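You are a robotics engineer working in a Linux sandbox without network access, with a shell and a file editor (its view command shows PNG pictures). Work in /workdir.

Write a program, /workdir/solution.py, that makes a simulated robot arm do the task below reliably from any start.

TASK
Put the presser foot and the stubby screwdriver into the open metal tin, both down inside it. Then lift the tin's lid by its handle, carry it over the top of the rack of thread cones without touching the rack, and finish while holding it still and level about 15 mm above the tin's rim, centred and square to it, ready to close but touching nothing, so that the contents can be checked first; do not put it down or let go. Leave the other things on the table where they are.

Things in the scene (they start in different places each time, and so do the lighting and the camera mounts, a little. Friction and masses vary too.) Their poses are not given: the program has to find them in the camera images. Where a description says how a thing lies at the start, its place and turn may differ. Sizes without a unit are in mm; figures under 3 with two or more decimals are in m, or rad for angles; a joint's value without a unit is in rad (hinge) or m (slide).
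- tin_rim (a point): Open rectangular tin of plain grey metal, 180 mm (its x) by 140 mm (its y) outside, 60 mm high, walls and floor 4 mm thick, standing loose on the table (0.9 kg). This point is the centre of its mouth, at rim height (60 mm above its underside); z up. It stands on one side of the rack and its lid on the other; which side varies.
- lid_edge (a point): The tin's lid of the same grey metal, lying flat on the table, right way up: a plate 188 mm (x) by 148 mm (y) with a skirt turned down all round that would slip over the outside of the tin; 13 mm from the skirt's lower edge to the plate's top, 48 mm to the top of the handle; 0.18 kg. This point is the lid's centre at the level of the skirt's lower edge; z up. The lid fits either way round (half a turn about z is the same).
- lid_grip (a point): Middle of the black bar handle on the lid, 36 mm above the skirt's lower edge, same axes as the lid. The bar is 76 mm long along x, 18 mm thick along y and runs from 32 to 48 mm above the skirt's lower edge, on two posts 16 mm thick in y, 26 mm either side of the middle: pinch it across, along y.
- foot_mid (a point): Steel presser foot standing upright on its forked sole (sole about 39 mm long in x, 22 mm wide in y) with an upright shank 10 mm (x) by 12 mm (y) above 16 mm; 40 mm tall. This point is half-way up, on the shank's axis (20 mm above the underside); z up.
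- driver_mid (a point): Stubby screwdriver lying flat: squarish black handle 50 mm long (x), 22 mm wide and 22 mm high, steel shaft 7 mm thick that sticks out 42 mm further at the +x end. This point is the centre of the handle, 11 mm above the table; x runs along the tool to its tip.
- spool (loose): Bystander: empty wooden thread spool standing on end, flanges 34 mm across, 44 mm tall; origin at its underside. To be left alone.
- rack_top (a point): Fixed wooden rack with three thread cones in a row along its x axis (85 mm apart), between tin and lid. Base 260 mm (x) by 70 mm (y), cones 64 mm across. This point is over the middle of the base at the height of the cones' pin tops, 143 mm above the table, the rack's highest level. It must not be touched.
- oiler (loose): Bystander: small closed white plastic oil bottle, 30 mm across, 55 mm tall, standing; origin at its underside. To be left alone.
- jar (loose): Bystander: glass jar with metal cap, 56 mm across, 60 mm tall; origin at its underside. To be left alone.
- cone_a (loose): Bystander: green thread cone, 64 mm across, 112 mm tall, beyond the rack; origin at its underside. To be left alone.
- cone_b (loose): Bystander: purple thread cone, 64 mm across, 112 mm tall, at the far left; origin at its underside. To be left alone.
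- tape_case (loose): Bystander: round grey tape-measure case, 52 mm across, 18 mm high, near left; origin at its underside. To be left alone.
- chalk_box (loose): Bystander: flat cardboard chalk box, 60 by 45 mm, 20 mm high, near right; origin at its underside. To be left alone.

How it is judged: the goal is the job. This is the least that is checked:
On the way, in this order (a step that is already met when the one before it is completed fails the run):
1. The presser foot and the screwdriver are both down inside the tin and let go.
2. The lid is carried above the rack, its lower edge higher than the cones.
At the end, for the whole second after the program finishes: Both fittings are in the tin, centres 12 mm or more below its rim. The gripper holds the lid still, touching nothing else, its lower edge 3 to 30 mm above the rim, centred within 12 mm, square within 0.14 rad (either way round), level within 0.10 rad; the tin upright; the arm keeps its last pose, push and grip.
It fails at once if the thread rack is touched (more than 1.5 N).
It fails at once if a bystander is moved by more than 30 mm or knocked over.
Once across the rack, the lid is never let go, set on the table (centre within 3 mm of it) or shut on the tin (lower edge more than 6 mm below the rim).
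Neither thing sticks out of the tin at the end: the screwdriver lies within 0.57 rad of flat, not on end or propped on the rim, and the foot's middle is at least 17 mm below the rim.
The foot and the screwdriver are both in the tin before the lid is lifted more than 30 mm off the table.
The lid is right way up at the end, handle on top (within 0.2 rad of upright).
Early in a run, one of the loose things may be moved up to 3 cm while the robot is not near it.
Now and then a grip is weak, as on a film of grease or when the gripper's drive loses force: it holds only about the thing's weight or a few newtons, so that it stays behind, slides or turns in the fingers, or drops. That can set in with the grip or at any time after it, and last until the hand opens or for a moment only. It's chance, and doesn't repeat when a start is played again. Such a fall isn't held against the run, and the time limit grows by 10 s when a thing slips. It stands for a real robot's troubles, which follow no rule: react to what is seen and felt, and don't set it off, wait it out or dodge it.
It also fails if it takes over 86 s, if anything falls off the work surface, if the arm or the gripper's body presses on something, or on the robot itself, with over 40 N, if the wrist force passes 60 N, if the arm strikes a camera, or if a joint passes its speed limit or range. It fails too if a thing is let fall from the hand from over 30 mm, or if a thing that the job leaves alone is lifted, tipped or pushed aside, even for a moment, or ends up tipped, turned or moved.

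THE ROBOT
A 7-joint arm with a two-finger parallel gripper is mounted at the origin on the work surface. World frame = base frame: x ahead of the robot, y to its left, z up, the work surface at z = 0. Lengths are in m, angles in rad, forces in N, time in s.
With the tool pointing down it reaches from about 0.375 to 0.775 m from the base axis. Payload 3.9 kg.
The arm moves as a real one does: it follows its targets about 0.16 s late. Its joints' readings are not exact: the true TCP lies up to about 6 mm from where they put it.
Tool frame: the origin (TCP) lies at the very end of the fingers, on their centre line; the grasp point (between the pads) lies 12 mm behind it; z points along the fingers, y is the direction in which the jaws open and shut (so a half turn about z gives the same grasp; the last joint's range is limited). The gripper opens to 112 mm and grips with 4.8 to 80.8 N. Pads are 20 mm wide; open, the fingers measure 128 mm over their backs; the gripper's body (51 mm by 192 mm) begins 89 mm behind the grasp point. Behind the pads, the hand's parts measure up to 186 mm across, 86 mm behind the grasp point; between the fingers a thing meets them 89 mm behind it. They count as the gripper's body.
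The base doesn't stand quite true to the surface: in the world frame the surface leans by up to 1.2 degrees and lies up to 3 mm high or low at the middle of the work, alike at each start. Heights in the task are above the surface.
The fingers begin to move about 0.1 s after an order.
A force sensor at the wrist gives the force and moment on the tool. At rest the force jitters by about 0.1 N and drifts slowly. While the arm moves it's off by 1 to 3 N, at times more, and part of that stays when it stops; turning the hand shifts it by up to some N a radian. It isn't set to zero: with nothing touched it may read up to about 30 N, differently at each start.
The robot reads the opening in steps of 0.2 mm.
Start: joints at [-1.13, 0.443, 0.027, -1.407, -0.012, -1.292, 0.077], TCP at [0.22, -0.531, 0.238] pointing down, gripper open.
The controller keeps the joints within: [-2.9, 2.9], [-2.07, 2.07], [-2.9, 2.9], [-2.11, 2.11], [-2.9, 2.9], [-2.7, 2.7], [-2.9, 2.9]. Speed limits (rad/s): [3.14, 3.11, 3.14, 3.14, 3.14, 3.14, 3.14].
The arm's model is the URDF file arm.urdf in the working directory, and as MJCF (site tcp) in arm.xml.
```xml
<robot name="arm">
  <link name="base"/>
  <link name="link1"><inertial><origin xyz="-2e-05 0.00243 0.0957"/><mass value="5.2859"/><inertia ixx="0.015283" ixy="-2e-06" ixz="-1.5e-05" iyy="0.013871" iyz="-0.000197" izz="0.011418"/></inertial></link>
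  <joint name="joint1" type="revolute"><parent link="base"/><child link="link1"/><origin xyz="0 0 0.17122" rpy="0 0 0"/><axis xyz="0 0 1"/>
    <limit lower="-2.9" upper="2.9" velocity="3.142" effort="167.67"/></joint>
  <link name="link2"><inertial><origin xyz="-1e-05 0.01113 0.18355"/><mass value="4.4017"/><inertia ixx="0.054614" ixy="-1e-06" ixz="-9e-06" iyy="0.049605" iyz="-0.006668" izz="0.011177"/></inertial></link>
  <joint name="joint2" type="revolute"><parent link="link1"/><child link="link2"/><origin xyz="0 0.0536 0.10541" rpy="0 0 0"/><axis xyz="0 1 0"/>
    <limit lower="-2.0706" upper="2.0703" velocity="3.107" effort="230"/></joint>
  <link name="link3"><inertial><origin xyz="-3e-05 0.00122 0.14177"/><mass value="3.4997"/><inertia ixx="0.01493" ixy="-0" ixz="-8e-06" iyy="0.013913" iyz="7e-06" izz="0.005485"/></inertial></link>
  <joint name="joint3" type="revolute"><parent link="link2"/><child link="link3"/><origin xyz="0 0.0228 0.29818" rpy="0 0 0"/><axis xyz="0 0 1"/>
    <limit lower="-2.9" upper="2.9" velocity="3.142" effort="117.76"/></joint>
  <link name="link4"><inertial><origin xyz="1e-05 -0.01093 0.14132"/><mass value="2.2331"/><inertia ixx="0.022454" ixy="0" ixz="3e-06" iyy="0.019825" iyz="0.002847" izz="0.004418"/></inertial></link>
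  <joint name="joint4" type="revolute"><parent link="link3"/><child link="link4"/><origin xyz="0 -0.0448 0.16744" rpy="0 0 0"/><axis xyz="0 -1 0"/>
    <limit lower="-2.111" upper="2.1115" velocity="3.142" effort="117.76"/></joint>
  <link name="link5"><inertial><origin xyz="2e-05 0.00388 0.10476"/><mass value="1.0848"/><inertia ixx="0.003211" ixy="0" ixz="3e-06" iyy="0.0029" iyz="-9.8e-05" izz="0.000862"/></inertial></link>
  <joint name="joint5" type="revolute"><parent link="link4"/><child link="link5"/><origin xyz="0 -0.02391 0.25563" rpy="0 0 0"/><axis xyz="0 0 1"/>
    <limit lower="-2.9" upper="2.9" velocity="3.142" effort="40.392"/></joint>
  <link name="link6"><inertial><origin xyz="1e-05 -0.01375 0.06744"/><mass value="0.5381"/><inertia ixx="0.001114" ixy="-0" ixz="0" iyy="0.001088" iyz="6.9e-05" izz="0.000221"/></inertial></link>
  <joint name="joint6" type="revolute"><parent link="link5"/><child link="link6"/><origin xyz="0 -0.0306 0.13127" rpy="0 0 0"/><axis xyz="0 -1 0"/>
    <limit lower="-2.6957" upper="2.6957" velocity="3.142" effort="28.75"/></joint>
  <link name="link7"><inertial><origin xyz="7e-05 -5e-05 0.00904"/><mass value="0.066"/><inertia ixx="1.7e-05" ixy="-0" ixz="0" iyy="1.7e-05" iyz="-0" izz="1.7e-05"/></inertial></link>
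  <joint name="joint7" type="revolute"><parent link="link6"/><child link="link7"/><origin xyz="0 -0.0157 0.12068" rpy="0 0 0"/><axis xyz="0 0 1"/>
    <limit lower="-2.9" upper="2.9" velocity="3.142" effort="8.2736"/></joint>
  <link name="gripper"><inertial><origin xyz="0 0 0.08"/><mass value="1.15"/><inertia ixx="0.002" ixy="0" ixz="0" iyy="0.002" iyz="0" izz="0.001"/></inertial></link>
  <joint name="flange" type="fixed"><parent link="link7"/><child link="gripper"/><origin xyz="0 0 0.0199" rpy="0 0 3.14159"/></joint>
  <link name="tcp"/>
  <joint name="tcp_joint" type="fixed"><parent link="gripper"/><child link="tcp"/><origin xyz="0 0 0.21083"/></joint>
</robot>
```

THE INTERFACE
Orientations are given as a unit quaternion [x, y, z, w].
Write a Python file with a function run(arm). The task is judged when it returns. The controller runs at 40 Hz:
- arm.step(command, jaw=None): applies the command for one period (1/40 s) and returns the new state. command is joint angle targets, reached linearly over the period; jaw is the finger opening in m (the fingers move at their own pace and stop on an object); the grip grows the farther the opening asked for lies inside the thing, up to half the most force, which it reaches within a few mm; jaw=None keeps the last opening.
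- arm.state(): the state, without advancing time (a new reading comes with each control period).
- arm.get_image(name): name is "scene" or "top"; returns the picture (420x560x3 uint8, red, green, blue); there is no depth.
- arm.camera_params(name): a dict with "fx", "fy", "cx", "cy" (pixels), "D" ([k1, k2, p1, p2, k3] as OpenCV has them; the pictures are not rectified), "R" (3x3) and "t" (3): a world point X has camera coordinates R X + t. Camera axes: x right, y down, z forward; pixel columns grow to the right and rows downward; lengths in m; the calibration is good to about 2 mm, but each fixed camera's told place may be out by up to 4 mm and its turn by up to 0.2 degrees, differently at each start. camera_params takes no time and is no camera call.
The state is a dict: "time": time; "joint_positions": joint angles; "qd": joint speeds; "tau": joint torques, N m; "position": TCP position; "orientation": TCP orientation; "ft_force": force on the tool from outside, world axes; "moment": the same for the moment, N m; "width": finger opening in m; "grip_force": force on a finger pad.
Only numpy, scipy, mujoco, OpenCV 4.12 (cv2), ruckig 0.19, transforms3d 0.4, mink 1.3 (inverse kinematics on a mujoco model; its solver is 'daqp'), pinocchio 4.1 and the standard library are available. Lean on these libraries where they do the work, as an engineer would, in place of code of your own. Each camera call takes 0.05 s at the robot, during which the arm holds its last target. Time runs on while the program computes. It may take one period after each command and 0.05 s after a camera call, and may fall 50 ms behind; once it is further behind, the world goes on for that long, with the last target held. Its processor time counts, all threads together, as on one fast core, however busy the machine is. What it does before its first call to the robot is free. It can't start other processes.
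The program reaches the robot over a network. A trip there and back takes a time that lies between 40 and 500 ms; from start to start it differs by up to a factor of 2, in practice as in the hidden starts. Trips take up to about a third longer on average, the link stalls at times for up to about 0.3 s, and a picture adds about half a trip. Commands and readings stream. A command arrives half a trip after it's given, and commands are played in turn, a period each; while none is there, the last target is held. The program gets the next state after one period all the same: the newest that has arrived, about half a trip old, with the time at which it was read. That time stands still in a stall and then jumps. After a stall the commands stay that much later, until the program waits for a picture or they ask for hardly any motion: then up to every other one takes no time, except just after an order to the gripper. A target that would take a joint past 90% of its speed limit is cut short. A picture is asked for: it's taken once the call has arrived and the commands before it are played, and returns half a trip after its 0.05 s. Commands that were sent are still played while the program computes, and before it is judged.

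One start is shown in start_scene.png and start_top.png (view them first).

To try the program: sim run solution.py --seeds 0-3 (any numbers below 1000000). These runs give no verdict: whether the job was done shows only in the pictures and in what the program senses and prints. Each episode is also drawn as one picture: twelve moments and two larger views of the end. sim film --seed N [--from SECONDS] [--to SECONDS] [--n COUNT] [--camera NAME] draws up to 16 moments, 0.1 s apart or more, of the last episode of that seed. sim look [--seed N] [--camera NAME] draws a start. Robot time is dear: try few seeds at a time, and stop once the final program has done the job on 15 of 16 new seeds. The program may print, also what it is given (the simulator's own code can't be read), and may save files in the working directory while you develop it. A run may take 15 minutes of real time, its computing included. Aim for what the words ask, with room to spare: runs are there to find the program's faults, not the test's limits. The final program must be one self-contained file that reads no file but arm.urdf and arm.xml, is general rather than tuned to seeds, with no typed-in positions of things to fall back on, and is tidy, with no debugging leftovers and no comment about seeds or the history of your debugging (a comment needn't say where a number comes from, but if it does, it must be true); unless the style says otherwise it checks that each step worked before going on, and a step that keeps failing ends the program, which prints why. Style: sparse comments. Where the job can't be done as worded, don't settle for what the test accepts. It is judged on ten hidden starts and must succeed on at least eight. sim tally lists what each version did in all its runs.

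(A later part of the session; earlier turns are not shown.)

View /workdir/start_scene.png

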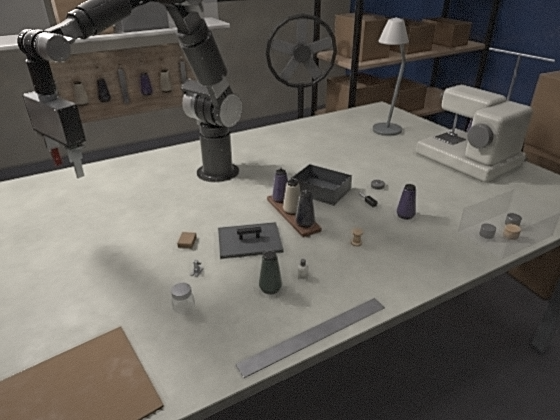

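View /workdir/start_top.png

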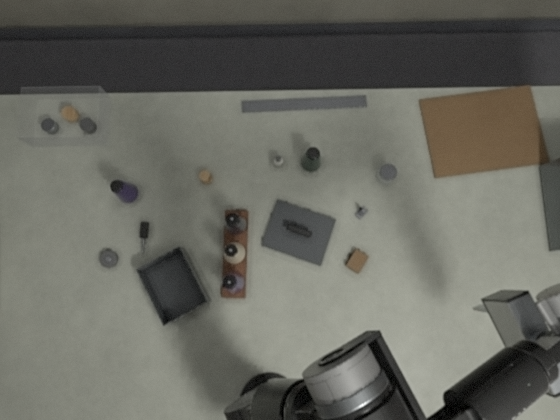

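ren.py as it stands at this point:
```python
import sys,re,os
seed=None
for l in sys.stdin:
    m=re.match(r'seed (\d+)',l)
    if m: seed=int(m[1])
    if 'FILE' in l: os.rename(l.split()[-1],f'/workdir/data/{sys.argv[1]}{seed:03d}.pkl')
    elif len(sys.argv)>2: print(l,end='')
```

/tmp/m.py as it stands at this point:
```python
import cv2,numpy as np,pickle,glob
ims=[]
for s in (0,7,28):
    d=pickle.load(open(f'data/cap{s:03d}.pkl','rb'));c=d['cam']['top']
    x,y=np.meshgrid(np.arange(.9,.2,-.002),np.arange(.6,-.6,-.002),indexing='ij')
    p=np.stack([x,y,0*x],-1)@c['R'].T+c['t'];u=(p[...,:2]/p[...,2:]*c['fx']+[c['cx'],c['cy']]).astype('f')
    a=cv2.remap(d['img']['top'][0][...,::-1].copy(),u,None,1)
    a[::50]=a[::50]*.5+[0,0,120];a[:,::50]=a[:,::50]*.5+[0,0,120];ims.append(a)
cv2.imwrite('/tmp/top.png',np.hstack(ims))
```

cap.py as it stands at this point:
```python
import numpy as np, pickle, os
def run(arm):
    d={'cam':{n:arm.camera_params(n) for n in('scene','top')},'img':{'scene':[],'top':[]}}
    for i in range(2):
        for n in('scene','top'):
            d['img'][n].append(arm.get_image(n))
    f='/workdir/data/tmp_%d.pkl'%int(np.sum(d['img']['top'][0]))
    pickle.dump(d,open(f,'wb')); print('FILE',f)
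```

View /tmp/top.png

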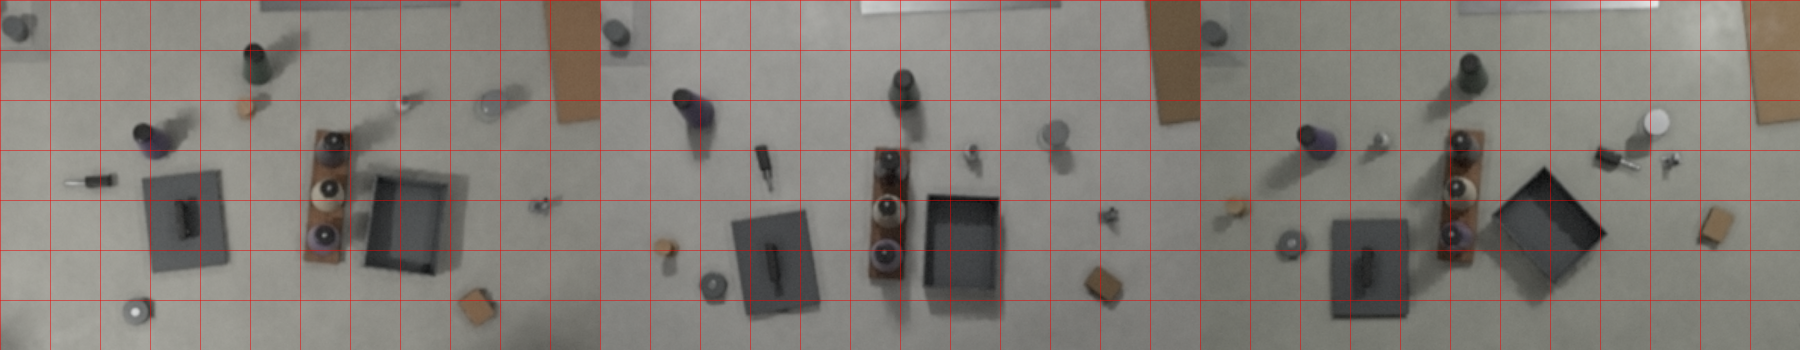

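```bash
cd /workdir; cat > probe.py <<'E'
import numpy as np, pickle, mujoco, mink, time
from scipy.spatial.transform import Rotation as Rot
SPOTS=__SPOTS__
def run(arm):
    m=mujoco.MjModel.from_xml_path('arm.xml'); cfg=mink.Configuration(m)
    s=arm.state(); cfg.update(s['joint_positions'])
    task=mink.FrameTask('tcp','site',1.,1.,lm_damping=1e-3); post=mink.PostureTask(m,[0,0,.02,0,.02,0,0]);post.set_target(np.zeros(7))
    log=[];shots=[]
    def put(P,jaw=None):
        R=Rot.from_euler('z',P[3]).as_matrix()@np.diag([1.,-1,-1])
        task.set_target(mink.SE3.from_rotation_and_translation(mink.SO3.from_matrix(R),P[:3]))
        for _ in range(2): cfg.integrate_inplace(mink.solve_ik(cfg,[task],1.,'daqp',1e-6),1.)
        s=arm.step(cfg.q,jaw); log.append((P.copy(),s)); return s
    cur=np.r_[s['position'],-1.179]
    def go(P,T,jaw=None):
        nonlocal cur
        P=np.array(P,float);a=cur.copy()
        for u in np.linspace(0,1,int(T*40)+1)[1:]: put(a+(P-a)*(10*u**3-15*u**4+6*u**5),jaw)
        cur=P
    def shot():
        shots.append(({n:arm.get_image(n) for n in('scene','top')},put(cur)))
    shot()
    for x,y,yaw in SPOTS:
        go([x,y,.2,yaw],1.4,.05); go([x,y,.02,yaw],.9); go(cur,.4); shot()
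        f0=put(cur)['ft_force']
        while cur[2]>-.02:
            cur[2]-=.012/40; s=put(cur)
            if s['ft_force'][2]-f0[2]>4: break
        zc=s['position'][2];go(cur,.4); s=put(cur)
        print(x,y,'trigger z',round(zc,4),'cmd',round(cur[2],4),'rest',s['position'].round(4),'F',(s['ft_force']-f0).round(1),s['time'])
        go([x,y,.2,yaw],.8)
    go(cur,1.,0.);shot();go(cur,1.,.112);shot()
    f='/workdir/data/tmp_%d.pkl'%int(np.sum(shots[0][0]['top']))
    pickle.dump(dict(log=log,shots=shots,cam={n:arm.camera_params(n) for n in('scene','top')}),open(f,'wb')); print('FILE',f)
E
sed 's/__SPOTS__/[(.38,-.48,-1.2),(.58,-.36,0),(.74,-.10,-1.57),(.39,.43,0),(.63,.44,1.57)]/' probe.py > p0.py
sed 's/__SPOTS__/[(.38,-.52,-1.2),(.53,-.32,0),(.73,-.18,-1.57),(.57,.14,1.57),(.50,.38,1.57)]/' probe.py > p7.py
sim run p0.py --seeds 0 | python ren.py probe v & sim run p7.py --seeds 7 | python ren.py probe v; wait
```

```text
seed 7: ran (34.07 s, 0.05 s of it while the program computed)
  peaks (forces smoothed over 0.04 s; joint_speed as a share of its limit): {'wrist_N': 39.82, 'joint_speed': 0.9}
  printed:
    0.38 -0.52 trigger z 0.006 cmd 0.0029 rest [ 0.3804 -0.5197  0.0059] F [ 0.3  7.1 23.5] 5.2667
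    0.53 -0.32 trigger z 0.0047 cmd 0.0014 rest [ 0.53   -0.3201  0.0045] F [-5.4  6.5 27.1] 11.15
    0.73 -0.18 trigger z 0.0031 cmd -0.0007 rest [ 0.7301 -0.18    0.0031] F [-7.1  3.2 18.5] 17.2167
    0.57 0.14 trigger z 0.0037 cmd 0.0005 rest [0.5701 0.14   0.0036] F [-12.3  -1.3  36.1] 23.1667
    0.5 0.38 trigger z 0.0043 cmd 0.0005 rest [0.5    0.38   0.0042] F [-10.   -6.6  37.7] 29.1083
seed 7 drawn, picture: /workdir/pics/film_38_7.png
1 run
seed 0: ran (34.33 s, 0.05 s of it while the program computed)
  peaks (forces smoothed over 0.04 s; joint_speed as a share of its limit): {'wrist_N': 53.34, 'joint_speed': 0.77}
  printed:
    0.38 -0.48 trigger z 0.0057 cmd 0.0026 rest [ 0.3802 -0.4799  0.0056] F [ 0.2  7.1 25.9] 5.2667
    0.58 -0.36 trigger z 0.0048 cmd 0.0011 rest [ 0.58   -0.3601  0.0046] F [-5.4  6.4 24.1] 11.15
    0.74 -0.1 trigger z 0.0029 cmd -0.0007 rest [ 0.7401 -0.1     0.0029] F [-6.7  2.4 17.8] 17.1667
    0.39 0.43 trigger z 0.0048 cmd -0.0004 rest [0.3901 0.4301 0.0046] F [-11.1  -9.2  49.9] 23.1583
    0.63 0.44 trigger z 0.004 cmd -0.0019 rest [0.6305 0.4393 0.0039] F [-10.   -2.6  31.8] 29.4667
seed 0 drawn, picture: /workdir/pics/film_37_0.png
1 run
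```

```bash
cd /workdir; cat > /tmp/m.py <<'E'
import cv2,numpy as np,pickle,glob
from scipy.spatial.transform import Rotation as Rot
def pr(c,X):
    p=c['R']@X+c['t'];return p[:2]/p[2]*c['fx']+[c['cx'],c['cy']]
rows=[];tops=[]
for s in (0,7):
    d=pickle.load(open(f'data/probe{s:03d}.pkl','rb'));c=d['cam']['scene'];row=[]
    for im,st in d['shots']:
        X=st['position'];R=Rot.from_quat(st['orientation']).as_matrix()
        p=np.round(pr(c,X+[0,0,.05]));a=cv2.resize(cv2.getRectSubPix(im['scene'],(75,75),tuple(p))[...,::-1],None,fx=6,fy=6,interpolation=cv2.INTER_CUBIC)
        for sg in(-1,1):
          for ex in(-.01,.01):
            u=(pr(c,X+R@[ex,sg*st['width']/2,0])-p+37.5)*6-.5;cv2.circle(a,tuple(int(v) for v in u),2,(0,255,0),-1)
        row.append(a)
        if s==0:tops.append(im['top'][...,::-1])
    rows+=[np.hstack(row[:4]),np.hstack(row[4:])]
cv2.imwrite('/tmp/g.png',np.vstack(rows));cv2.imwrite('/tmp/t.png',np.vstack([np.hstack(tops[1:4]),np.hstack(tops[4:7])]))
L=d['log'];t=np.array([s['time'] for _,s in L]);W=np.array([s['width'] for _,s in L])
print(W[-85:-40].round(4)); print([round(s['grip_force'],1) for _,s in L[-60:-40]])
for i in range(60,215,4):print(i,round(t[i],3),L[i][0][2].round(4),L[i][1]['position'].round(4),L[i][1]['ft_force'].round(2))
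E
python /tmp/m.py
```

View /tmp/g.png

View /tmp/t.png

View /workdir/pics/film_37_0.png

```text
[0.05   0.05   0.05   0.05   0.05   0.05   0.05   0.05   0.05   0.05
 0.05   0.0491 0.0479 0.0442 0.0424 0.0384 0.0363 0.0334 0.0303 0.0272
 0.0241 0.021  0.0178 0.0158 0.0127 0.0096 0.0054 0.0031 0.002  0.0009
 0.0004 0.0004 0.0004 0.0004 0.0004 0.0004 0.0004 0.0004 0.0004 0.0004
 0.0004 0.0004 0.0004 0.0004 0.0004]
[0.0, 0.0, 0.0, 0.0, 0.0, 0.0, 0.0, 0.0, 0.0, 0.0, 0.0, 0.0, 0.0, 0.0, 0.0, 0.0, 0.0, 0.0, 0.0, 0.0]
60 1.817 0.1979 [ 0.3699 -0.5212  0.2026] [ 3.21 -9.95  1.97]
64 1.917 0.1862 [ 0.3763 -0.5202  0.2006] [ 3.57 -8.76 -0.27]
68 2.017 0.1622 [ 0.379  -0.52    0.1998] [ 3.59 -9.21  1.18]
72 2.117 0.1286 [ 0.3795 -0.5198  0.1986] [ 2.06 -8.61  1.18]
76 2.225 0.0914 [ 0.3823 -0.5213  0.1892] [  2.14 -10.05   2.3 ]
80 2.325 0.0578 [ 0.3841 -0.5204  0.1678] [ 2.69 -7.87  1.65]
84 2.417 0.0338 [ 0.3848 -0.5204  0.1402] [ 3.39 -7.43  2.16]
88 2.517 0.0221 [ 0.3849 -0.5202  0.1054] [ 4.09 -8.82  0.46]
92 2.617 0.02 [ 0.3844 -0.5197  0.0716] [  3.37 -10.18   0.9 ]
96 2.717 0.02 [ 0.3839 -0.5189  0.0448] [  3.76 -10.46  -0.24]
100 2.825 0.02 [ 0.3834 -0.5184  0.0279] [ 2.88 -9.27 -0.69]
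104 2.925 0.02 [ 0.3822 -0.5191  0.0225] [ 2.05 -9.02  0.59]
108 3.017 0.02 [ 0.3815 -0.5199  0.0216] [ 2.56 -9.21  1.  ]
112 3.475 0.0194 [ 0.3802 -0.52    0.0201] [ 2.63 -8.96  0.79]
116 3.567 0.0182 [ 0.3801 -0.52    0.0199] [ 2.65 -8.85  1.09]
120 3.675 0.017 [ 0.3801 -0.52    0.0195] [ 2.68 -9.12  1.02]
124 3.767 0.0158 [ 0.38   -0.52    0.0187] [ 2.63 -8.97  1.01]
128 3.875 0.0146 [ 0.38   -0.52    0.0174] [ 2.58 -9.1   1.14]
132 3.967 0.0134 [ 0.38   -0.52    0.0163] [ 2.72 -9.3   1.02]
136 4.075 0.0122 [ 0.38   -0.52    0.0151] [ 2.68 -8.92  0.74]
140 4.175 0.011 [ 0.3798 -0.5202  0.0139] [ 2.51 -9.42  1.26]
144 4.267 0.0098 [ 0.3798 -0.5202  0.0128] [ 2.72 -9.09  0.85]
148 4.367 0.0086 [ 0.3798 -0.5202  0.0117] [ 2.98 -9.03  1.07]
152 4.475 0.0074 [ 0.3799 -0.5201  0.0104] [ 2.86 -9.01  0.83]
156 4.567 0.0062 [ 0.3802 -0.5199  0.0092] [ 2.65 -8.88  1.35]
160 4.675 0.005 [ 0.3803 -0.5197  0.0079] [ 2.52 -9.11  1.11]
164 4.775 0.0038 [ 0.3804 -0.5197  0.0067] [ 2.55 -8.76  1.11]
168 4.875 0.0029 [ 0.3804 -0.5197  0.006 ] [ 3.75 -4.95 14.55]
172 4.975 0.0029 [ 0.3804 -0.5197  0.006 ] [ 3.19 -3.94 15.09]
176 5.067 0.0029 [ 0.3804 -0.5197  0.0059] [ 3.24 -2.76 24.01]
180 5.167 0.0029 [ 0.3804 -0.5197  0.0059] [ 3.28 -2.71 24.07]
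184 5.267 0.0029 [ 0.3804 -0.5197  0.0059] [ 2.87 -1.94 24.87]
188 5.358 0.0061 [ 0.3804 -0.5197  0.0059] [ 2.72 -1.91 24.78]
192 5.458 0.0233 [ 0.3804 -0.5197  0.0059] [ 2.84 -1.95 24.82]
196 5.567 0.0571 [ 0.3804 -0.5197  0.0059] [ 2.88 -2.02 24.65]
200 5.667 0.1014 [ 0.378  -0.5173  0.0092] [ 3.4  -9.14 -2.92]
204 5.767 0.1458 [ 0.3753 -0.5159  0.0305] [ 0.28 -9.46 -0.65]
208 5.875 0.1796 [ 0.3751 -0.5184  0.0716] [ 2.11 -9.16  2.41]
212 5.975 0.1968 [ 0.377  -0.5195  0.1149] [  1.71 -10.34   1.76]
```

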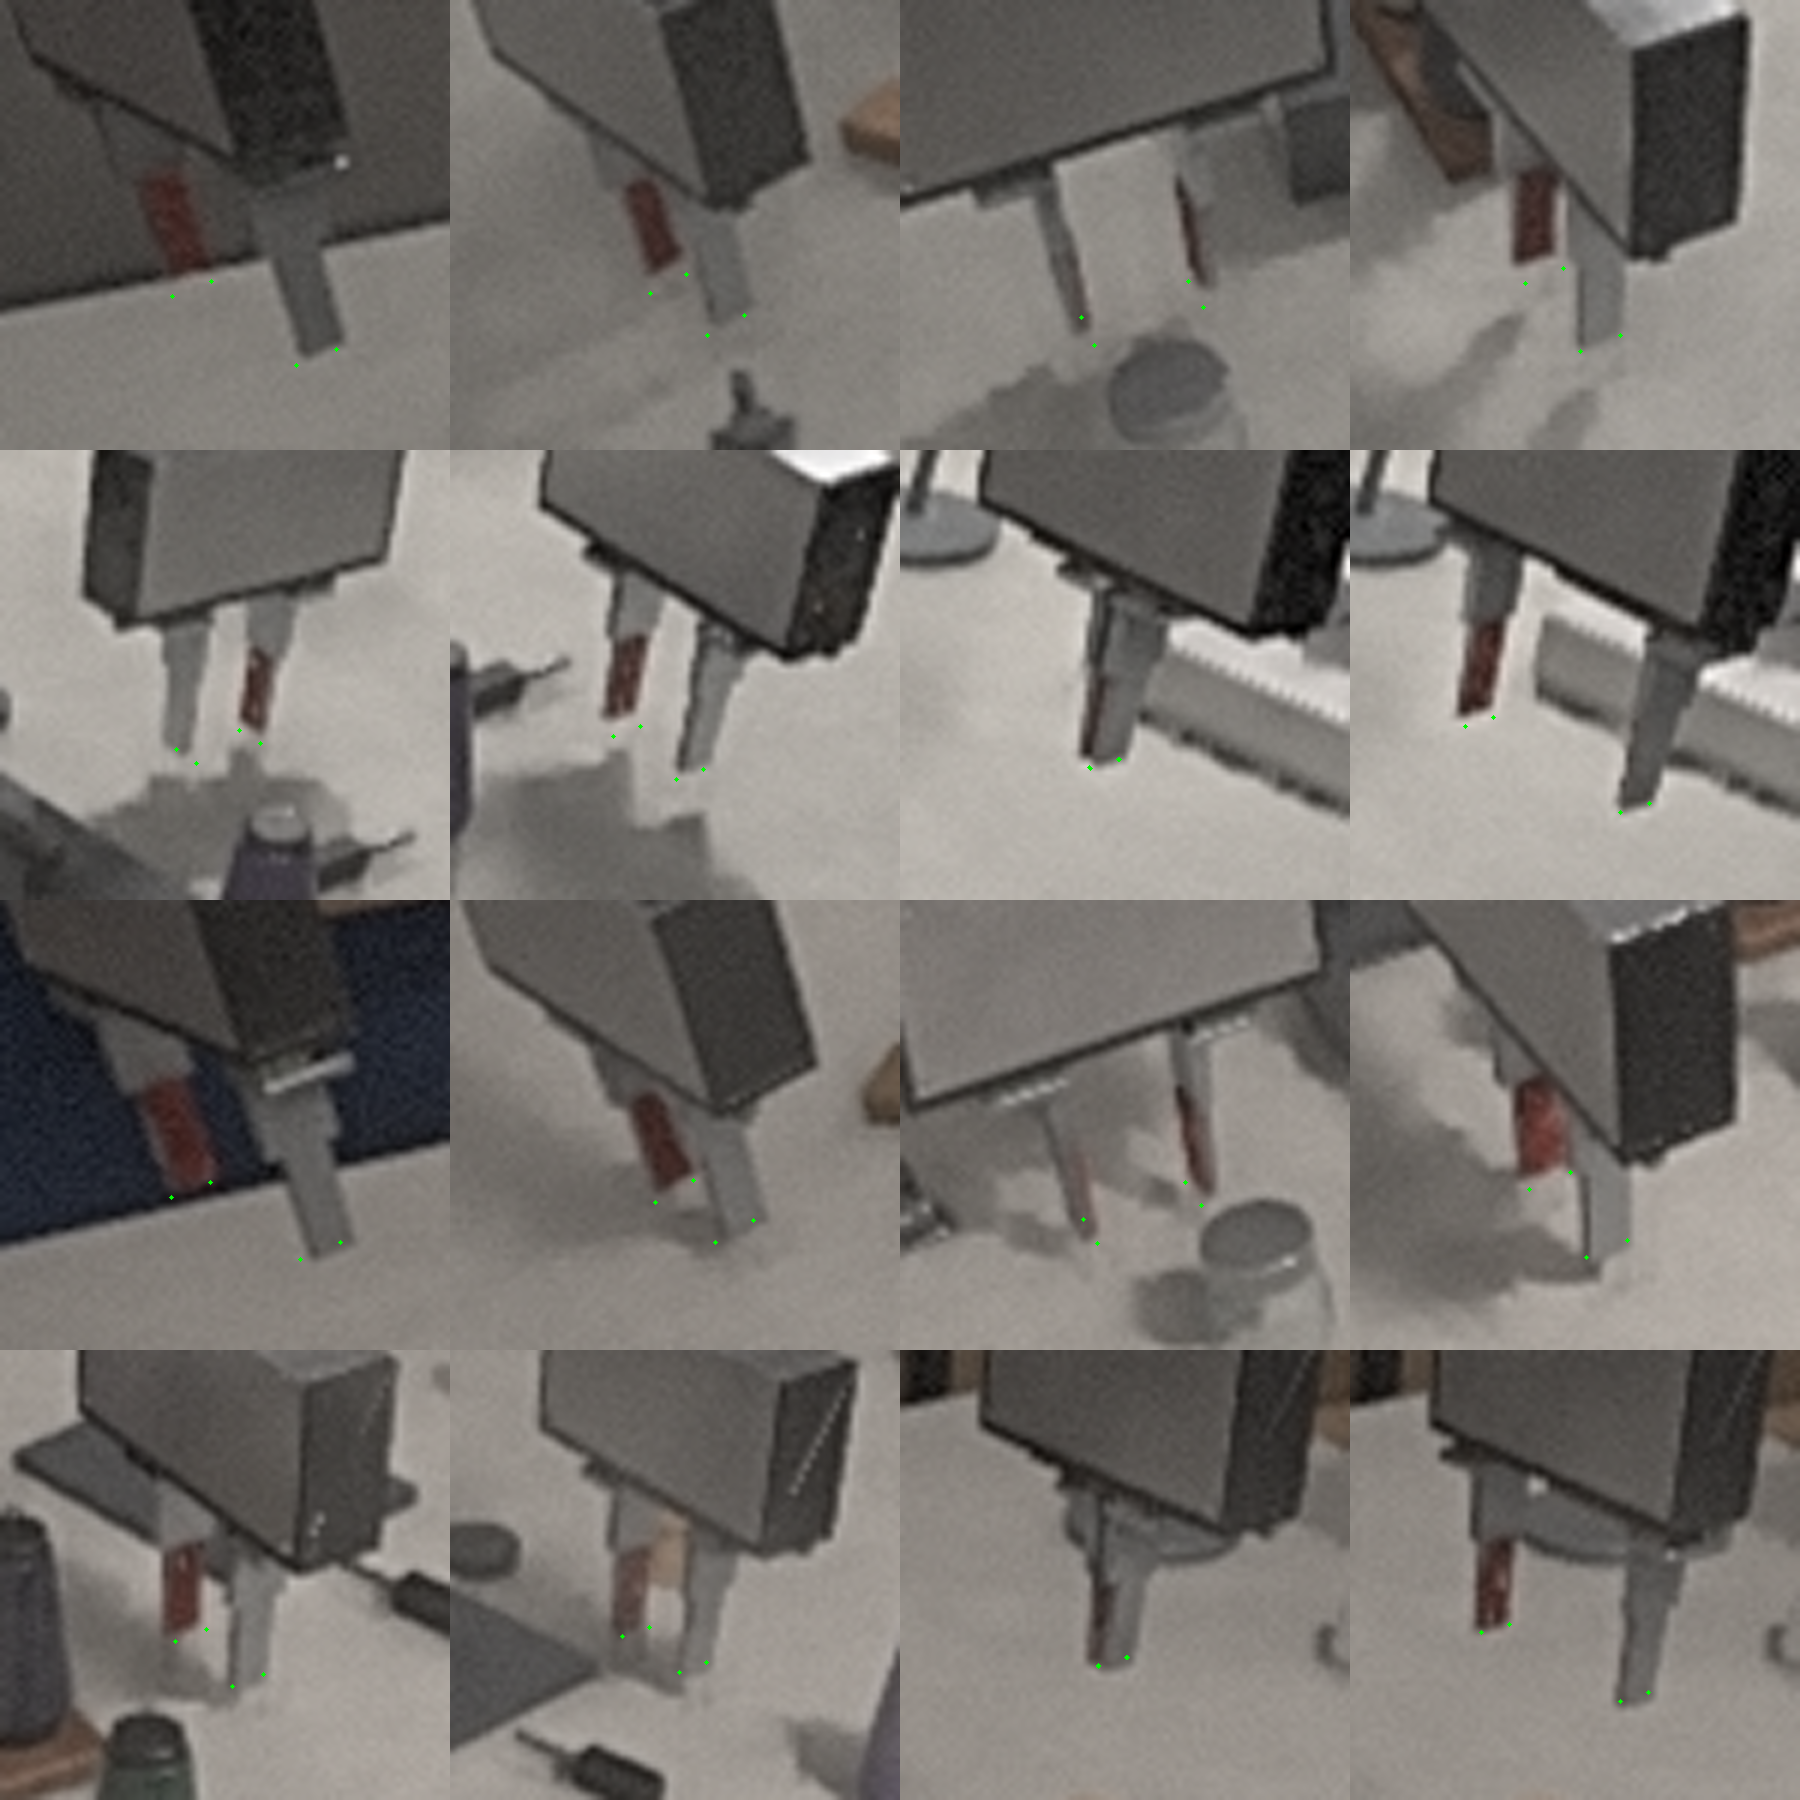

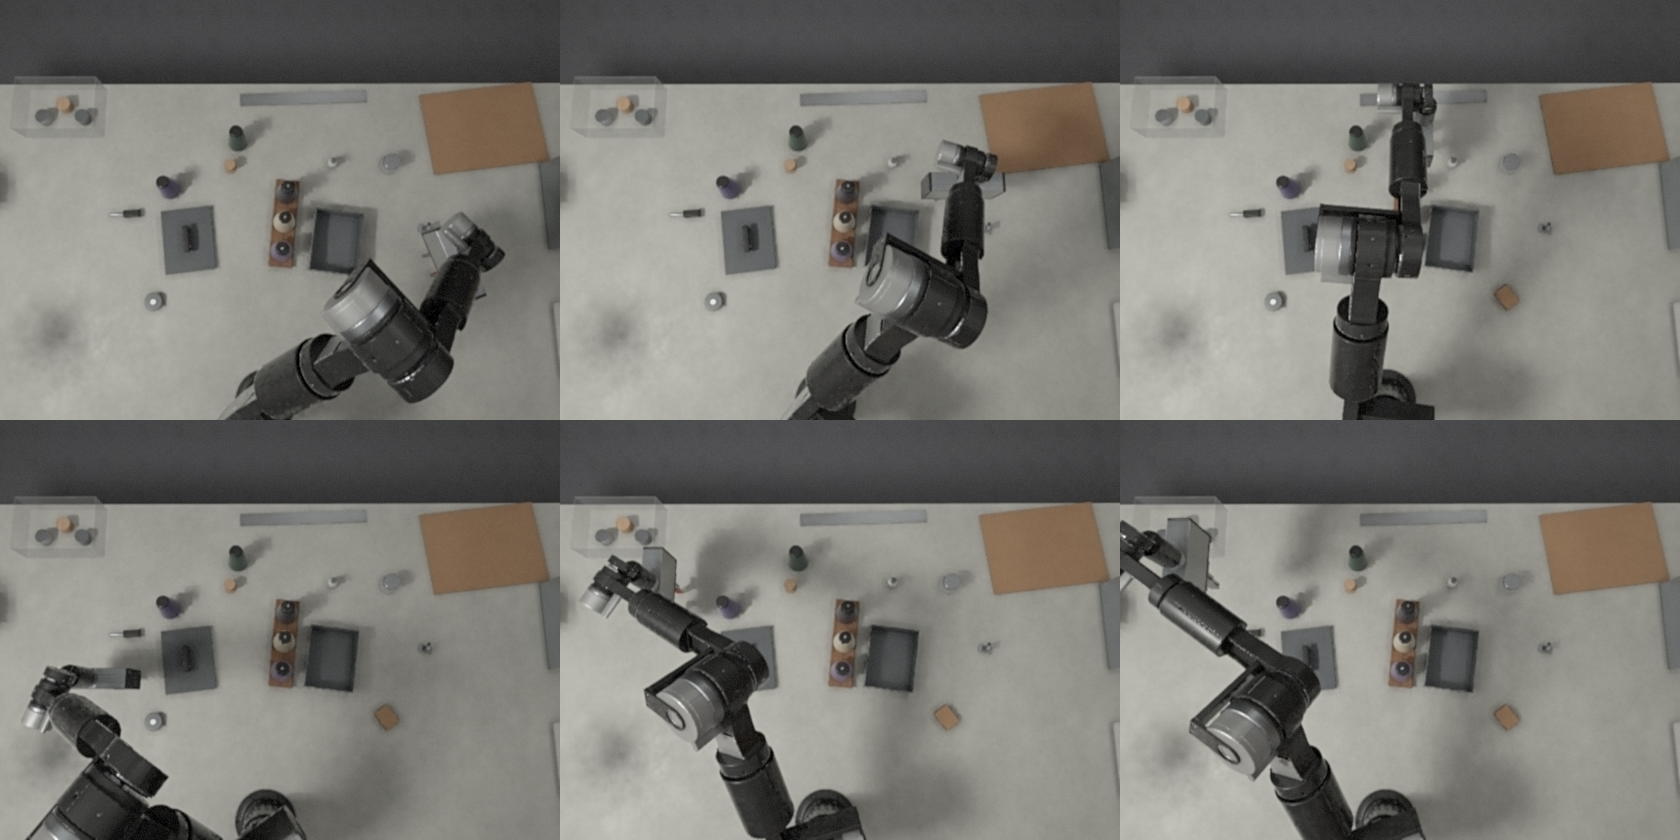

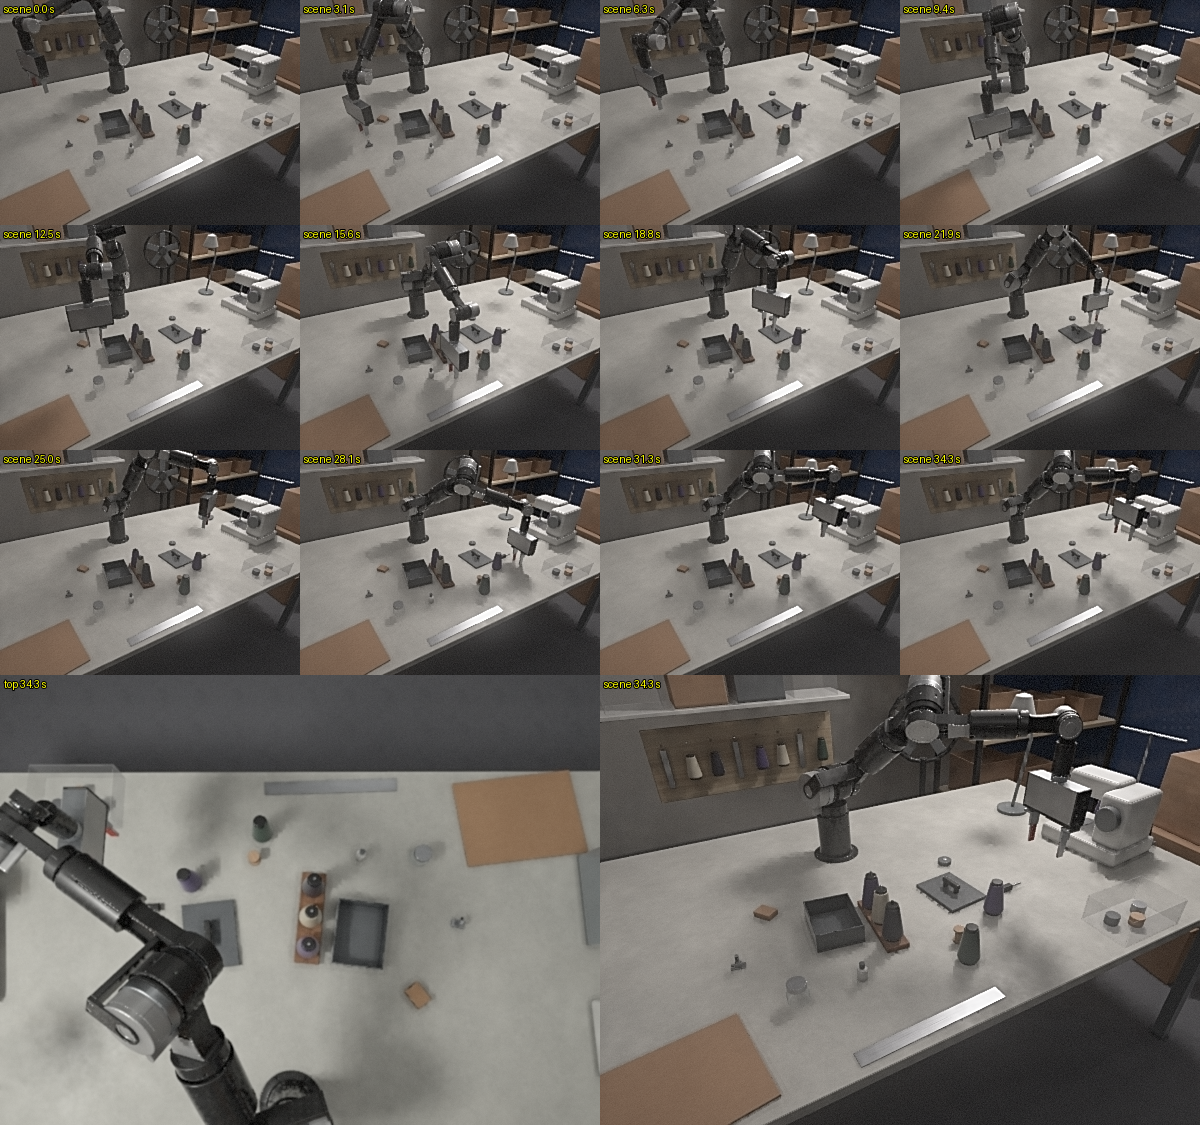

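```bash
cd /workdir; sed -e 's/__SPOTS__/[(.33,-.55,-1.2)]/' -e 's/\.012\/40/.004\/40/' -e 's/x,y,\.02,yaw/x,y,.013,yaw/' -e '/go(cur,1.,0.)/d' probe.py > p1.py; sim run p1.py --seeds 1-3 | python ren.py probe v | grep -v drawn
mkdir -p dev; cat > dev/vis1.py <<'E'
import cv2, numpy as np, pickle
from scipy.optimize import least_squares
from scipy.ndimage import map_coordinates
from scipy.spatial.transform import Rotation
def surface(x,y): return 0*x
class Camera:
    def __init__(s,p):
        s.R,s.t,s.k1=p['R'],p['t'],p['D'][0]; s.f=np.array([p['fx'],p['fy']]); s.c=np.array([p['cx'],p['cy']]); s.shift=np.zeros(2); s.eye=-s.R.T@s.t
    def project(s,X):
        p=np.asarray(X)@s.R.T+s.t; n=p[...,:2]/p[...,2:]
        return n*(1+s.k1*(n*n).sum(-1,keepdims=True))*s.f+s.c+s.shift
    def ground(s,u,z):
        r=np.r_[(np.asarray(u)-s.c-s.shift)/s.f,1]@s.R; return s.eye+r*(z-s.eye[2])/r[2]
def box(x,y,z0,z1,cx=0,cy=0): return np.array([[cx+a*x/2,cy+b*y/2,z] for a in(-1,1) for b in(-1,1) for z in(z0,z1)])
def place(P,p):
    c,s=np.cos(p[3]),np.sin(p[3]); return P@np.array([[c,s,0],[-s,c,0],[0,0,1]])+p[:3]
def rectify(cam,img,z,step=.004):
    x,y=np.meshgrid(np.arange(.2,.88,step),np.arange(-.6,.6,step),indexing='ij')
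    return cv2.remap(img,cam.project(np.stack([x,y,0*x+z],-1)).astype('f'),None,cv2.INTER_LINEAR),x,y
def search(cam,feat,size,z,n):
    F,X,Y=rectify(cam,feat,z); g=np.arange(-40,41)*.004; a,b=np.meshgrid(g,g,indexing='ij'); yaws=np.radians(np.arange(0,180,5)); S=[]
    for t in yaws:
        d=np.maximum(abs(a*np.cos(t)+b*np.sin(t))-size[0]/2,abs(b*np.cos(t)-a*np.sin(t))-size[1]/2)
        k=-d*np.exp(-(d/.012)**2); k=np.where(k>0,k/k[k>0].sum(),k/-k[k<0].sum())
        S.append(cv2.filter2D(F,-1,k.astype('f')))
    S=np.array(S); best=S.max(0); out=[]
    for _ in range(n):
        i=np.unravel_index(best.argmax(),best.shape); out.append((np.array([X[i],Y[i],0,yaws[S[:,i[0],i[1]].argmax()]]),best[i]))
        best=np.where(np.hypot(X-X[i],Y-Y[i])<.1,-9,best)
    return out
def edges(cam,feat,V,p,reach):
    uv=cam.project(place(V,p)); h=cv2.convexHull(uv.astype('f'),returnPoints=False).ravel(); P=[];N=[]
    for i,j in zip(h,np.roll(h,-1)):
        d=uv[j]-uv[i];L=np.hypot(*d)
        if L<7: continue
        t=np.arange(2.5,L-2,1.5)[:,None]/L; P.append(V[i]+t*(V[j]-V[i])); N.append(np.tile([d[1]/L,-d[0]/L],(len(t),1)))
    P,N=np.vstack(P),np.vstack(N); u=cam.project(place(P,p)); s=np.arange(-reach-1,reach+1.01,.25)
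    q=u[:,None]+s[:,None]*N[:,None]; prof=cv2.remap(feat,q.astype('f'),None,cv2.INTER_CUBIC)
    g=prof[:,:-8]-prof[:,8:]; k=g.argmax(1); w=g.max(1); off=s[4:-4][k]
    return P,N,u+off[:,None]*N,w*(abs(off)<reach)
def fit(cam,feat,V,p,z=0):
    p=p.copy();p[2]=z
    for reach in(5,3,2):
        P,N,q,w=edges(cam,feat,V,p,reach); w=np.clip(w/.2,0,1)
        f=lambda v:((cam.project(place(P,np.r_[v[:2],z,v[2]]))-q)*N).sum(1)
        r=least_squares(lambda v:w*f(v),p[[0,1,3]],loss='cauchy',f_scale=reach/4,x_scale=[.003,.003,.03],max_nfev=8); p[[0,1,3]]=r.x
    return p,np.mean(w*np.exp(-f(r.x)**2))
SH={'tin':box(.18,.14,0,.06),'lid':box(.188,.148,0,.013),'rack':box(.26,.07,0,.016)}
if __name__=='__main__':
  import time;T=[];D=[]
  for s in range(32):
    d=pickle.load(open(f'/workdir/data/cap{s:03d}.pkl','rb'));C={n:Camera(p) for n,p in d['cam'].items()};I={n:np.mean(v,0).astype('f') for n,v in d['img'].items()}
    t0=time.time();dark={};wood={}
    for n in C:
        ref=np.median(rectify(C[n],I[n],0,.02)[0].reshape(-1,3),0);r=I[n]/ref
        dark[n]=-np.sqrt(np.clip(r.mean(2),.25,1))*2; wood[n]=np.clip((r[...,0]-r[...,2])/(r.sum(2)+.1)*4,0,1)
    c=search(C['top'],dark['top'],(.188,.148),.02,3);k=search(C['top'],wood['top'],(.26,.07),.016,2)
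    o=f'{s} '+str([round(float(v),2) for _,v in c+k]);ov={n:cv2.resize(I[n][...,::-1].astype('u1'),None,fx=2,fy=2) for n in C}
    for p,_ in c[:2]:
        R={}
        for nm in('tin','lid'):
            a,qa=fit(C['top'],dark['top'],SH[nm],p);b,qb=fit(C['scene'],dark['scene'],SH[nm],a);R[nm]=(qa+qb,a,b,qa,qb)
        nm=max(R,key=lambda n:R[n][0]);_,a,b,qa,qb=R[nm];D.append(np.r_[a[:2],(b-a)[:2],nm=='tin'])
        o+=f' | {nm} {qa:.2f} {qb:.2f} vs {min(v[0] for v in R.values()):.2f} d={((b-a)*1000).round(1)[[0,1,3]]}'
    a,qa=fit(C['top'],wood['top'],SH['rack'],k[0][0]);b,qb=fit(C['scene'],wood['scene'],SH['rack'],a)
    print(o,f'| rack {qa:.2f} {qb:.2f}',((b-a)*1000).round(1)[[0,1,3]],a.round(2),round(time.time()-t0,2))
  D=np.array(D);A=np.c_[np.ones(len(D)),D[:,0]-.5,D[:,1],D[:,4]];co=np.linalg.lstsq(A,D[:,2:4],rcond=None)[0];print(co*1000,(D[:,2:4]-A@co).std(0)*1000,D[:,:2].min(0),D[:,:2].max(0))
E
python dev/vis1.py
```

```text
seed 1: ran (8.07 s)
  peaks (forces smoothed over 0.04 s; joint_speed as a share of its limit): {'wrist_N': 10.18, 'joint_speed': 0.27}
  printed:
    0.33 -0.55 trigger z 0.0065 cmd 0.0053 rest [ 0.3299 -0.5501  0.0064] F [-0.6  1.8 10. ] 5.8667
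seed 2: ran (8.1 s)
  peaks (forces smoothed over 0.04 s; joint_speed as a share of its limit): {'wrist_N': 10.25, 'joint_speed': 0.27}
  printed:
    0.33 -0.55 trigger z 0.0065 cmd 0.0053 rest [ 0.3299 -0.5501  0.0064] F [-1.   2.   9.9] 5.9
seed 3: ran (8.32 s)
  peaks (forces smoothed over 0.04 s; joint_speed as a share of its limit): {'wrist_N': 11.55, 'joint_speed': 0.27}
  printed:
    0.33 -0.55 trigger z 0.0065 cmd 0.0046 rest [ 0.3299 -0.5501  0.0064] F [-0.9  2.9 11. ] 6.1
3 run
0 [0.46, 0.37, 0.27, 0.25, 0.24] | tin 0.48 0.80 vs 0.84 d=[-18.2   9.8  11.9] | lid 0.72 0.93 vs 1.27 d=[-15.9   7.3  -7.8] | rack 0.68 0.50 [-16.4   6.7 -12.6] [ 0.51 -0.05  0.    3.04] 0.43
1 [0.6, 0.46, 0.21, 0.26, 0.26] | tin 0.47 0.82 vs 0.95 d=[-1.3 -4.6  4.7] | lid 0.74 0.88 vs 1.05 d=[ 7.5 -9.5  7.5] | rack 0.50 0.49 [  5.3 -10.2  -3.5] [ 0.78 -0.53  0.    0.12] 0.33
2 [0.55, 0.45, 0.22, 0.26, 0.26] | tin 0.56 0.85 vs 0.90 d=[ -7.8  14.9 -12.3] | lid 0.70 0.91 vs 1.10 d=[-7.7  2.6  5.8] | rack 0.50 0.50 [-6.2  2.8 -1. ] [ 0.79 -0.54  0.    0.12] 0.34
3 [0.53, 0.35, 0.21, 0.22, 0.22] | tin 0.60 0.79 vs 1.05 d=[ 3.6  9.6 -8.1] | lid 0.66 0.84 vs 1.23 d=[ 1.9  0.9 -1. ] | rack 0.62 0.53 [-1.2  4.2  0.5] [ 0.48 -0.03  0.    0.01] 0.49
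4 [0.59, 0.43, 0.24, 0.25, 0.23] | tin 0.56 0.91 vs 1.14 d=[-10.7  -0.9  -2.1] | lid 0.82 0.92 vs 1.36 d=[-9.6  4.  -3.6] | rack 0.63 0.47 [-9.3  5.7 -3.8] [0.44 0.02 0.   3.05] 0.51
5 [0.56, 0.46, 0.22, 0.24, 0.23] | tin 0.60 0.81 vs 1.04 d=[-0.4  2.4 16.1] | lid 0.77 0.93 vs 1.18 d=[-3.9 -1.5  1.3] | rack 0.50 0.49 [ 2.  -3.1  1.2] [ 0.78 -0.54  0.    0.12] 0.4
6 [0.51, 0.46, 0.23, 0.22, 0.19] | tin 0.59 0.78 vs 1.06 d=[  0.6  -0.5 -15.7] | lid 0.85 0.79 vs 1.19 d=[ 1.6  2.2 -7.9] | rack 0.50 0.50 [-0.5  0.7 -2.5] [ 0.79 -0.54  0.    0.12] 0.47
7 [0.59, 0.47, 0.28, 0.23, 0.21] | tin 0.53 0.85 vs 0.94 d=[ -1.    5.6 -13.4] | lid 0.84 0.96 vs 1.03 d=[ -2.4   7.9 -12.6] | rack 0.50 0.49 [-3.1  1.4 -5.9] [ 0.78 -0.54  0.    0.12] 0.55
8 [0.6, 0.42, 0.19, 0.24, 0.23] | tin 0.56 0.78 vs 1.05 d=[ 4.6 -6.6 16. ] | lid 0.78 0.73 vs 0.95 d=[ 8.   0.3 -4.8] | rack 0.50 0.49 [ 4.6  0.5 -3. ] [ 0.78 -0.54  0.    0.12] 0.52
9 [0.55, 0.4, 0.23, 0.22, 0.2] | tin 0.62 0.61 vs 1.08 d=[-9.8  5.7 34.5] | lid 0.71 0.82 vs 1.15 d=[-9.1  1.6  1.6] | rack 0.48 0.47 [-5.   0.2  3.1] [ 0.79 -0.54  0.    0.12] 0.53
10 [0.46, 0.37, 0.21, 0.23, 0.2] | tin 0.59 0.68 vs 0.77 d=[-6.9 14.6 15.3] | lid 0.74 0.88 vs 1.22 d=[ 2.8  3.2 -4. ] | rack 0.50 0.47 [15.7  3.6 -1.9] [ 0.78 -0.54  0.    0.12] 0.44
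11 [0.5, 0.41, 0.22, 0.27, 0.24] | tin 0.64 0.68 vs 0.86 d=[-6.  -7.   3.7] | lid 0.78 0.95 vs 1.15 d=[-0.6 -2.  -8.2] | rack 0.58 0.41 [ 0.5 -0.1 -5.4] [0.52 0.1  0.   3.05] 0.45
12 [0.5, 0.38, 0.21, 0.27, 0.22] | tin 0.72 0.50 vs 1.18 d=[ 10.7  -2.  -33.5] | lid 0.63 0.91 vs 1.17 d=[ 9.3 -6.3  0. ] | rack 0.66 0.45 [ 3.1 -3.  -0.6] [ 0.45 -0.03  0.    3.07] 0.38
13 [0.46, 0.39, 0.24, 0.22, 0.18] | tin 0.35 0.64 vs 0.92 d=[  -3.8    4.6 -130.7] | lid 0.63 0.90 vs 1.17 d=[-1.5 -2.  -3.6] | rack 0.50 0.49 [-4.8 -0.6 -2.1] [ 0.79 -0.54  0.    0.12] 0.51
14 [0.6, 0.5, 0.25, 0.22, 0.2] | tin 0.74 0.71 vs 1.16 d=[ 3.9 -2.3  9.6] | lid 0.55 0.98 vs 0.98 d=[-0.5 -0.5 -0. ] | rack 0.50 0.49 [-0.1 -1.9 -3.2] [ 0.78 -0.53  0.    0.12] 0.58
15 [0.47, 0.3, 0.15, 0.21, 0.18] | tin 0.49 0.88 vs 1.08 d=[ 7.4 -7.  -5.5] | lid 0.65 0.90 vs 1.00 d=[ 1.7 -1.4 -0.8] | rack 0.50 0.50 [ 0.4 -3.8 -6.8] [ 0.78 -0.53  0.    0.12] 0.53
16 [0.54, 0.4, 0.18, 0.26, 0.23] | tin 0.69 0.64 vs 1.05 d=[  9.    6.8 -27.4] | lid 0.71 0.92 vs 1.17 d=[ 6.5  2.9 -3.1] | rack 0.70 0.48 [ 2.   8.8 -6.7] [ 0.46 -0.04  0.   -0.03] 0.53
17 [0.52, 0.41, 0.24, 0.21, 0.18] | tin 0.62 0.69 vs 1.06 d=[ 1.8 -4.9  9.4] | lid 0.70 0.87 vs 1.25 d=[ 7.1 -5.7 -6.5] | rack 0.50 0.49 [ 7.  -7.9 -0.9] [ 0.78 -0.53  0.    0.12] 0.48
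18 [0.58, 0.45, 0.2, 0.22, 0.21] | tin 0.57 0.64 vs 1.04 d=[-3.  -3.5 11.3] | lid 0.90 0.82 vs 1.18 d=[ 6.1  0.1 -3.2] | rack 0.63 0.54 [  3.    2.8 -11.9] [ 0.51 -0.    0.    0.09] 0.55
19 [0.45, 0.38, 0.19, 0.22, 0.19] | tin 0.54 0.73 vs 0.95 d=[ -7.5 -15.6  16.5] | lid 0.69 0.97 vs 1.18 d=[-9.  -1.2 -2. ] | rack 0.50 0.50 [-7.4 -6.1 -6.2] [ 0.79 -0.53  0.    0.13] 0.52
20 [0.64, 0.35, 0.22, 0.22, 0.17] | tin 0.57 0.76 vs 0.90 d=[  4.2  -9.5 -20.4] | lid 0.84 0.86 vs 1.15 d=[ 1.3  2.5 -6.4] | rack 0.61 0.53 [-0.8  2.7 -0.9] [ 0.51  0.02  0.   -0.  ] 0.48
21 [0.47, 0.43, 0.19, 0.22, 0.18] | tin 0.64 0.73 vs 0.95 d=[-7.  -0.4  2.2] | lid 0.78 0.98 vs 1.21 d=[-8.9 -1.4 -4.2] | rack 0.50 0.49 [-5.5 -4.5 -1.9] [ 0.79 -0.53  0.    0.12] 0.48
22 [0.6, 0.46, 0.23, 0.23, 0.22] | tin 0.61 0.82 vs 0.99 d=[-1.7  7.2 13.6] | lid 0.73 0.98 vs 1.14 d=[-3.2  5.6  0. ] | rack 0.63 0.43 [-6.2  8.  -1.8] [0.43 0.07 0.   0.02] 0.51
23 [0.55, 0.4, 0.22, 0.22, 0.19] | tin 0.83 0.78 vs 1.24 d=[2.8 2.6 8.7] | lid 0.71 0.96 vs 1.17 d=[4.8 3.2 5.1] | rack 0.50 0.49 [-0.4  5.8 -2. ] [ 0.78 -0.54  0.    0.12] 0.51
24 [0.45, 0.39, 0.29, 0.25, 0.23] | tin 0.50 0.73 vs 0.97 d=[10.3  2.5 14.2] | lid 0.63 0.86 vs 1.12 d=[ 7.1 -8.  -2.7] | rack 0.49 0.46 [16.8 -7.7 -6.1] [ 0.78 -0.53  0.    0.12] 0.54
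25 [0.48, 0.34, 0.19, 0.19, 0.16] | tin 0.69 0.66 vs 1.21 d=[  6.8  -4.9 -16.3] | lid 0.75 0.94 vs 1.08 d=[ 7.4 -3.4 -8.3] | rack 0.49 0.49 [12.2 -3.9 -7.1] [ 0.77 -0.54  0.    0.12] 0.37
26 [0.55, 0.41, 0.21, 0.23, 0.2] | tin 0.55 0.71 vs 1.10 d=[  1.3   1.7 -33.7] | lid 0.88 0.92 vs 1.17 d=[4.5 2.7 1.7] | rack 0.50 0.49 [ 7.9  1.4 -0.9] [ 0.78 -0.54  0.    0.12] 0.45
27 [0.63, 0.41, 0.25, 0.26, 0.23] | tin 0.57 0.72 vs 1.06 d=[  2.8   1.2 -10.3] | lid 0.70 0.89 vs 1.12 d=[ 1.8  2.7 -2.4] | rack 0.50 0.49 [-0.9  4.5 -1.3] [ 0.79 -0.54  0.    0.12] 0.54
28 [0.57, 0.37, 0.18, 0.26, 0.19] | tin 0.65 0.90 vs 1.13 d=[ 6.3  0.7 -4.1] | lid 0.51 0.78 vs 1.03 d=[ 10.3   0.6 -14.4] | rack 0.68 0.52 [  1.5   2.8 -10.3] [0.51 0.08 0.   3.05] 0.55
29 [0.48, 0.4, 0.27, 0.27, 0.25] | tin 0.52 0.77 vs 1.00 d=[ 9.1  2.4 -8.7] | lid 0.85 0.84 vs 1.19 d=[ 7.9 -2.1 -2. ] | rack 0.60 0.51 [  4.9   1.  -12.3] [0.5  0.04 0.   3.1 ] 0.59
30 [0.46, 0.44, 0.19, 0.23, 0.23] | tin 0.55 0.78 vs 1.03 d=[  2.7 -11.9   3.5] | lid 0.82 0.80 vs 1.19 d=[ 6.1  0.3 -7.5] | rack 0.51 0.48 [ 2.1 -1.5 -6.4] [ 0.78 -0.54  0.    0.12] 0.48
31 [0.52, 0.42, 0.21, 0.26, 0.21] | tin 0.50 0.82 vs 0.93 d=[-18.9   3.9   7.6] | lid 0.86 0.73 vs 1.08 d=[-12.3  -1.6   1.2] | rack 0.50 0.49 [-10.   -3.2  -0.7] [ 0.79 -0.54  0.    0.12] 0.51
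[[ 1.02546283  0.51387019]
 [ 8.76278878  3.01002431]
 [ 0.09053667 -8.37569568]
 [-1.08929952 -0.14702197]] [7.18671117 5.34445367] [ 0.32704945 -0.30434782] [0.60397654 0.31579608]
```

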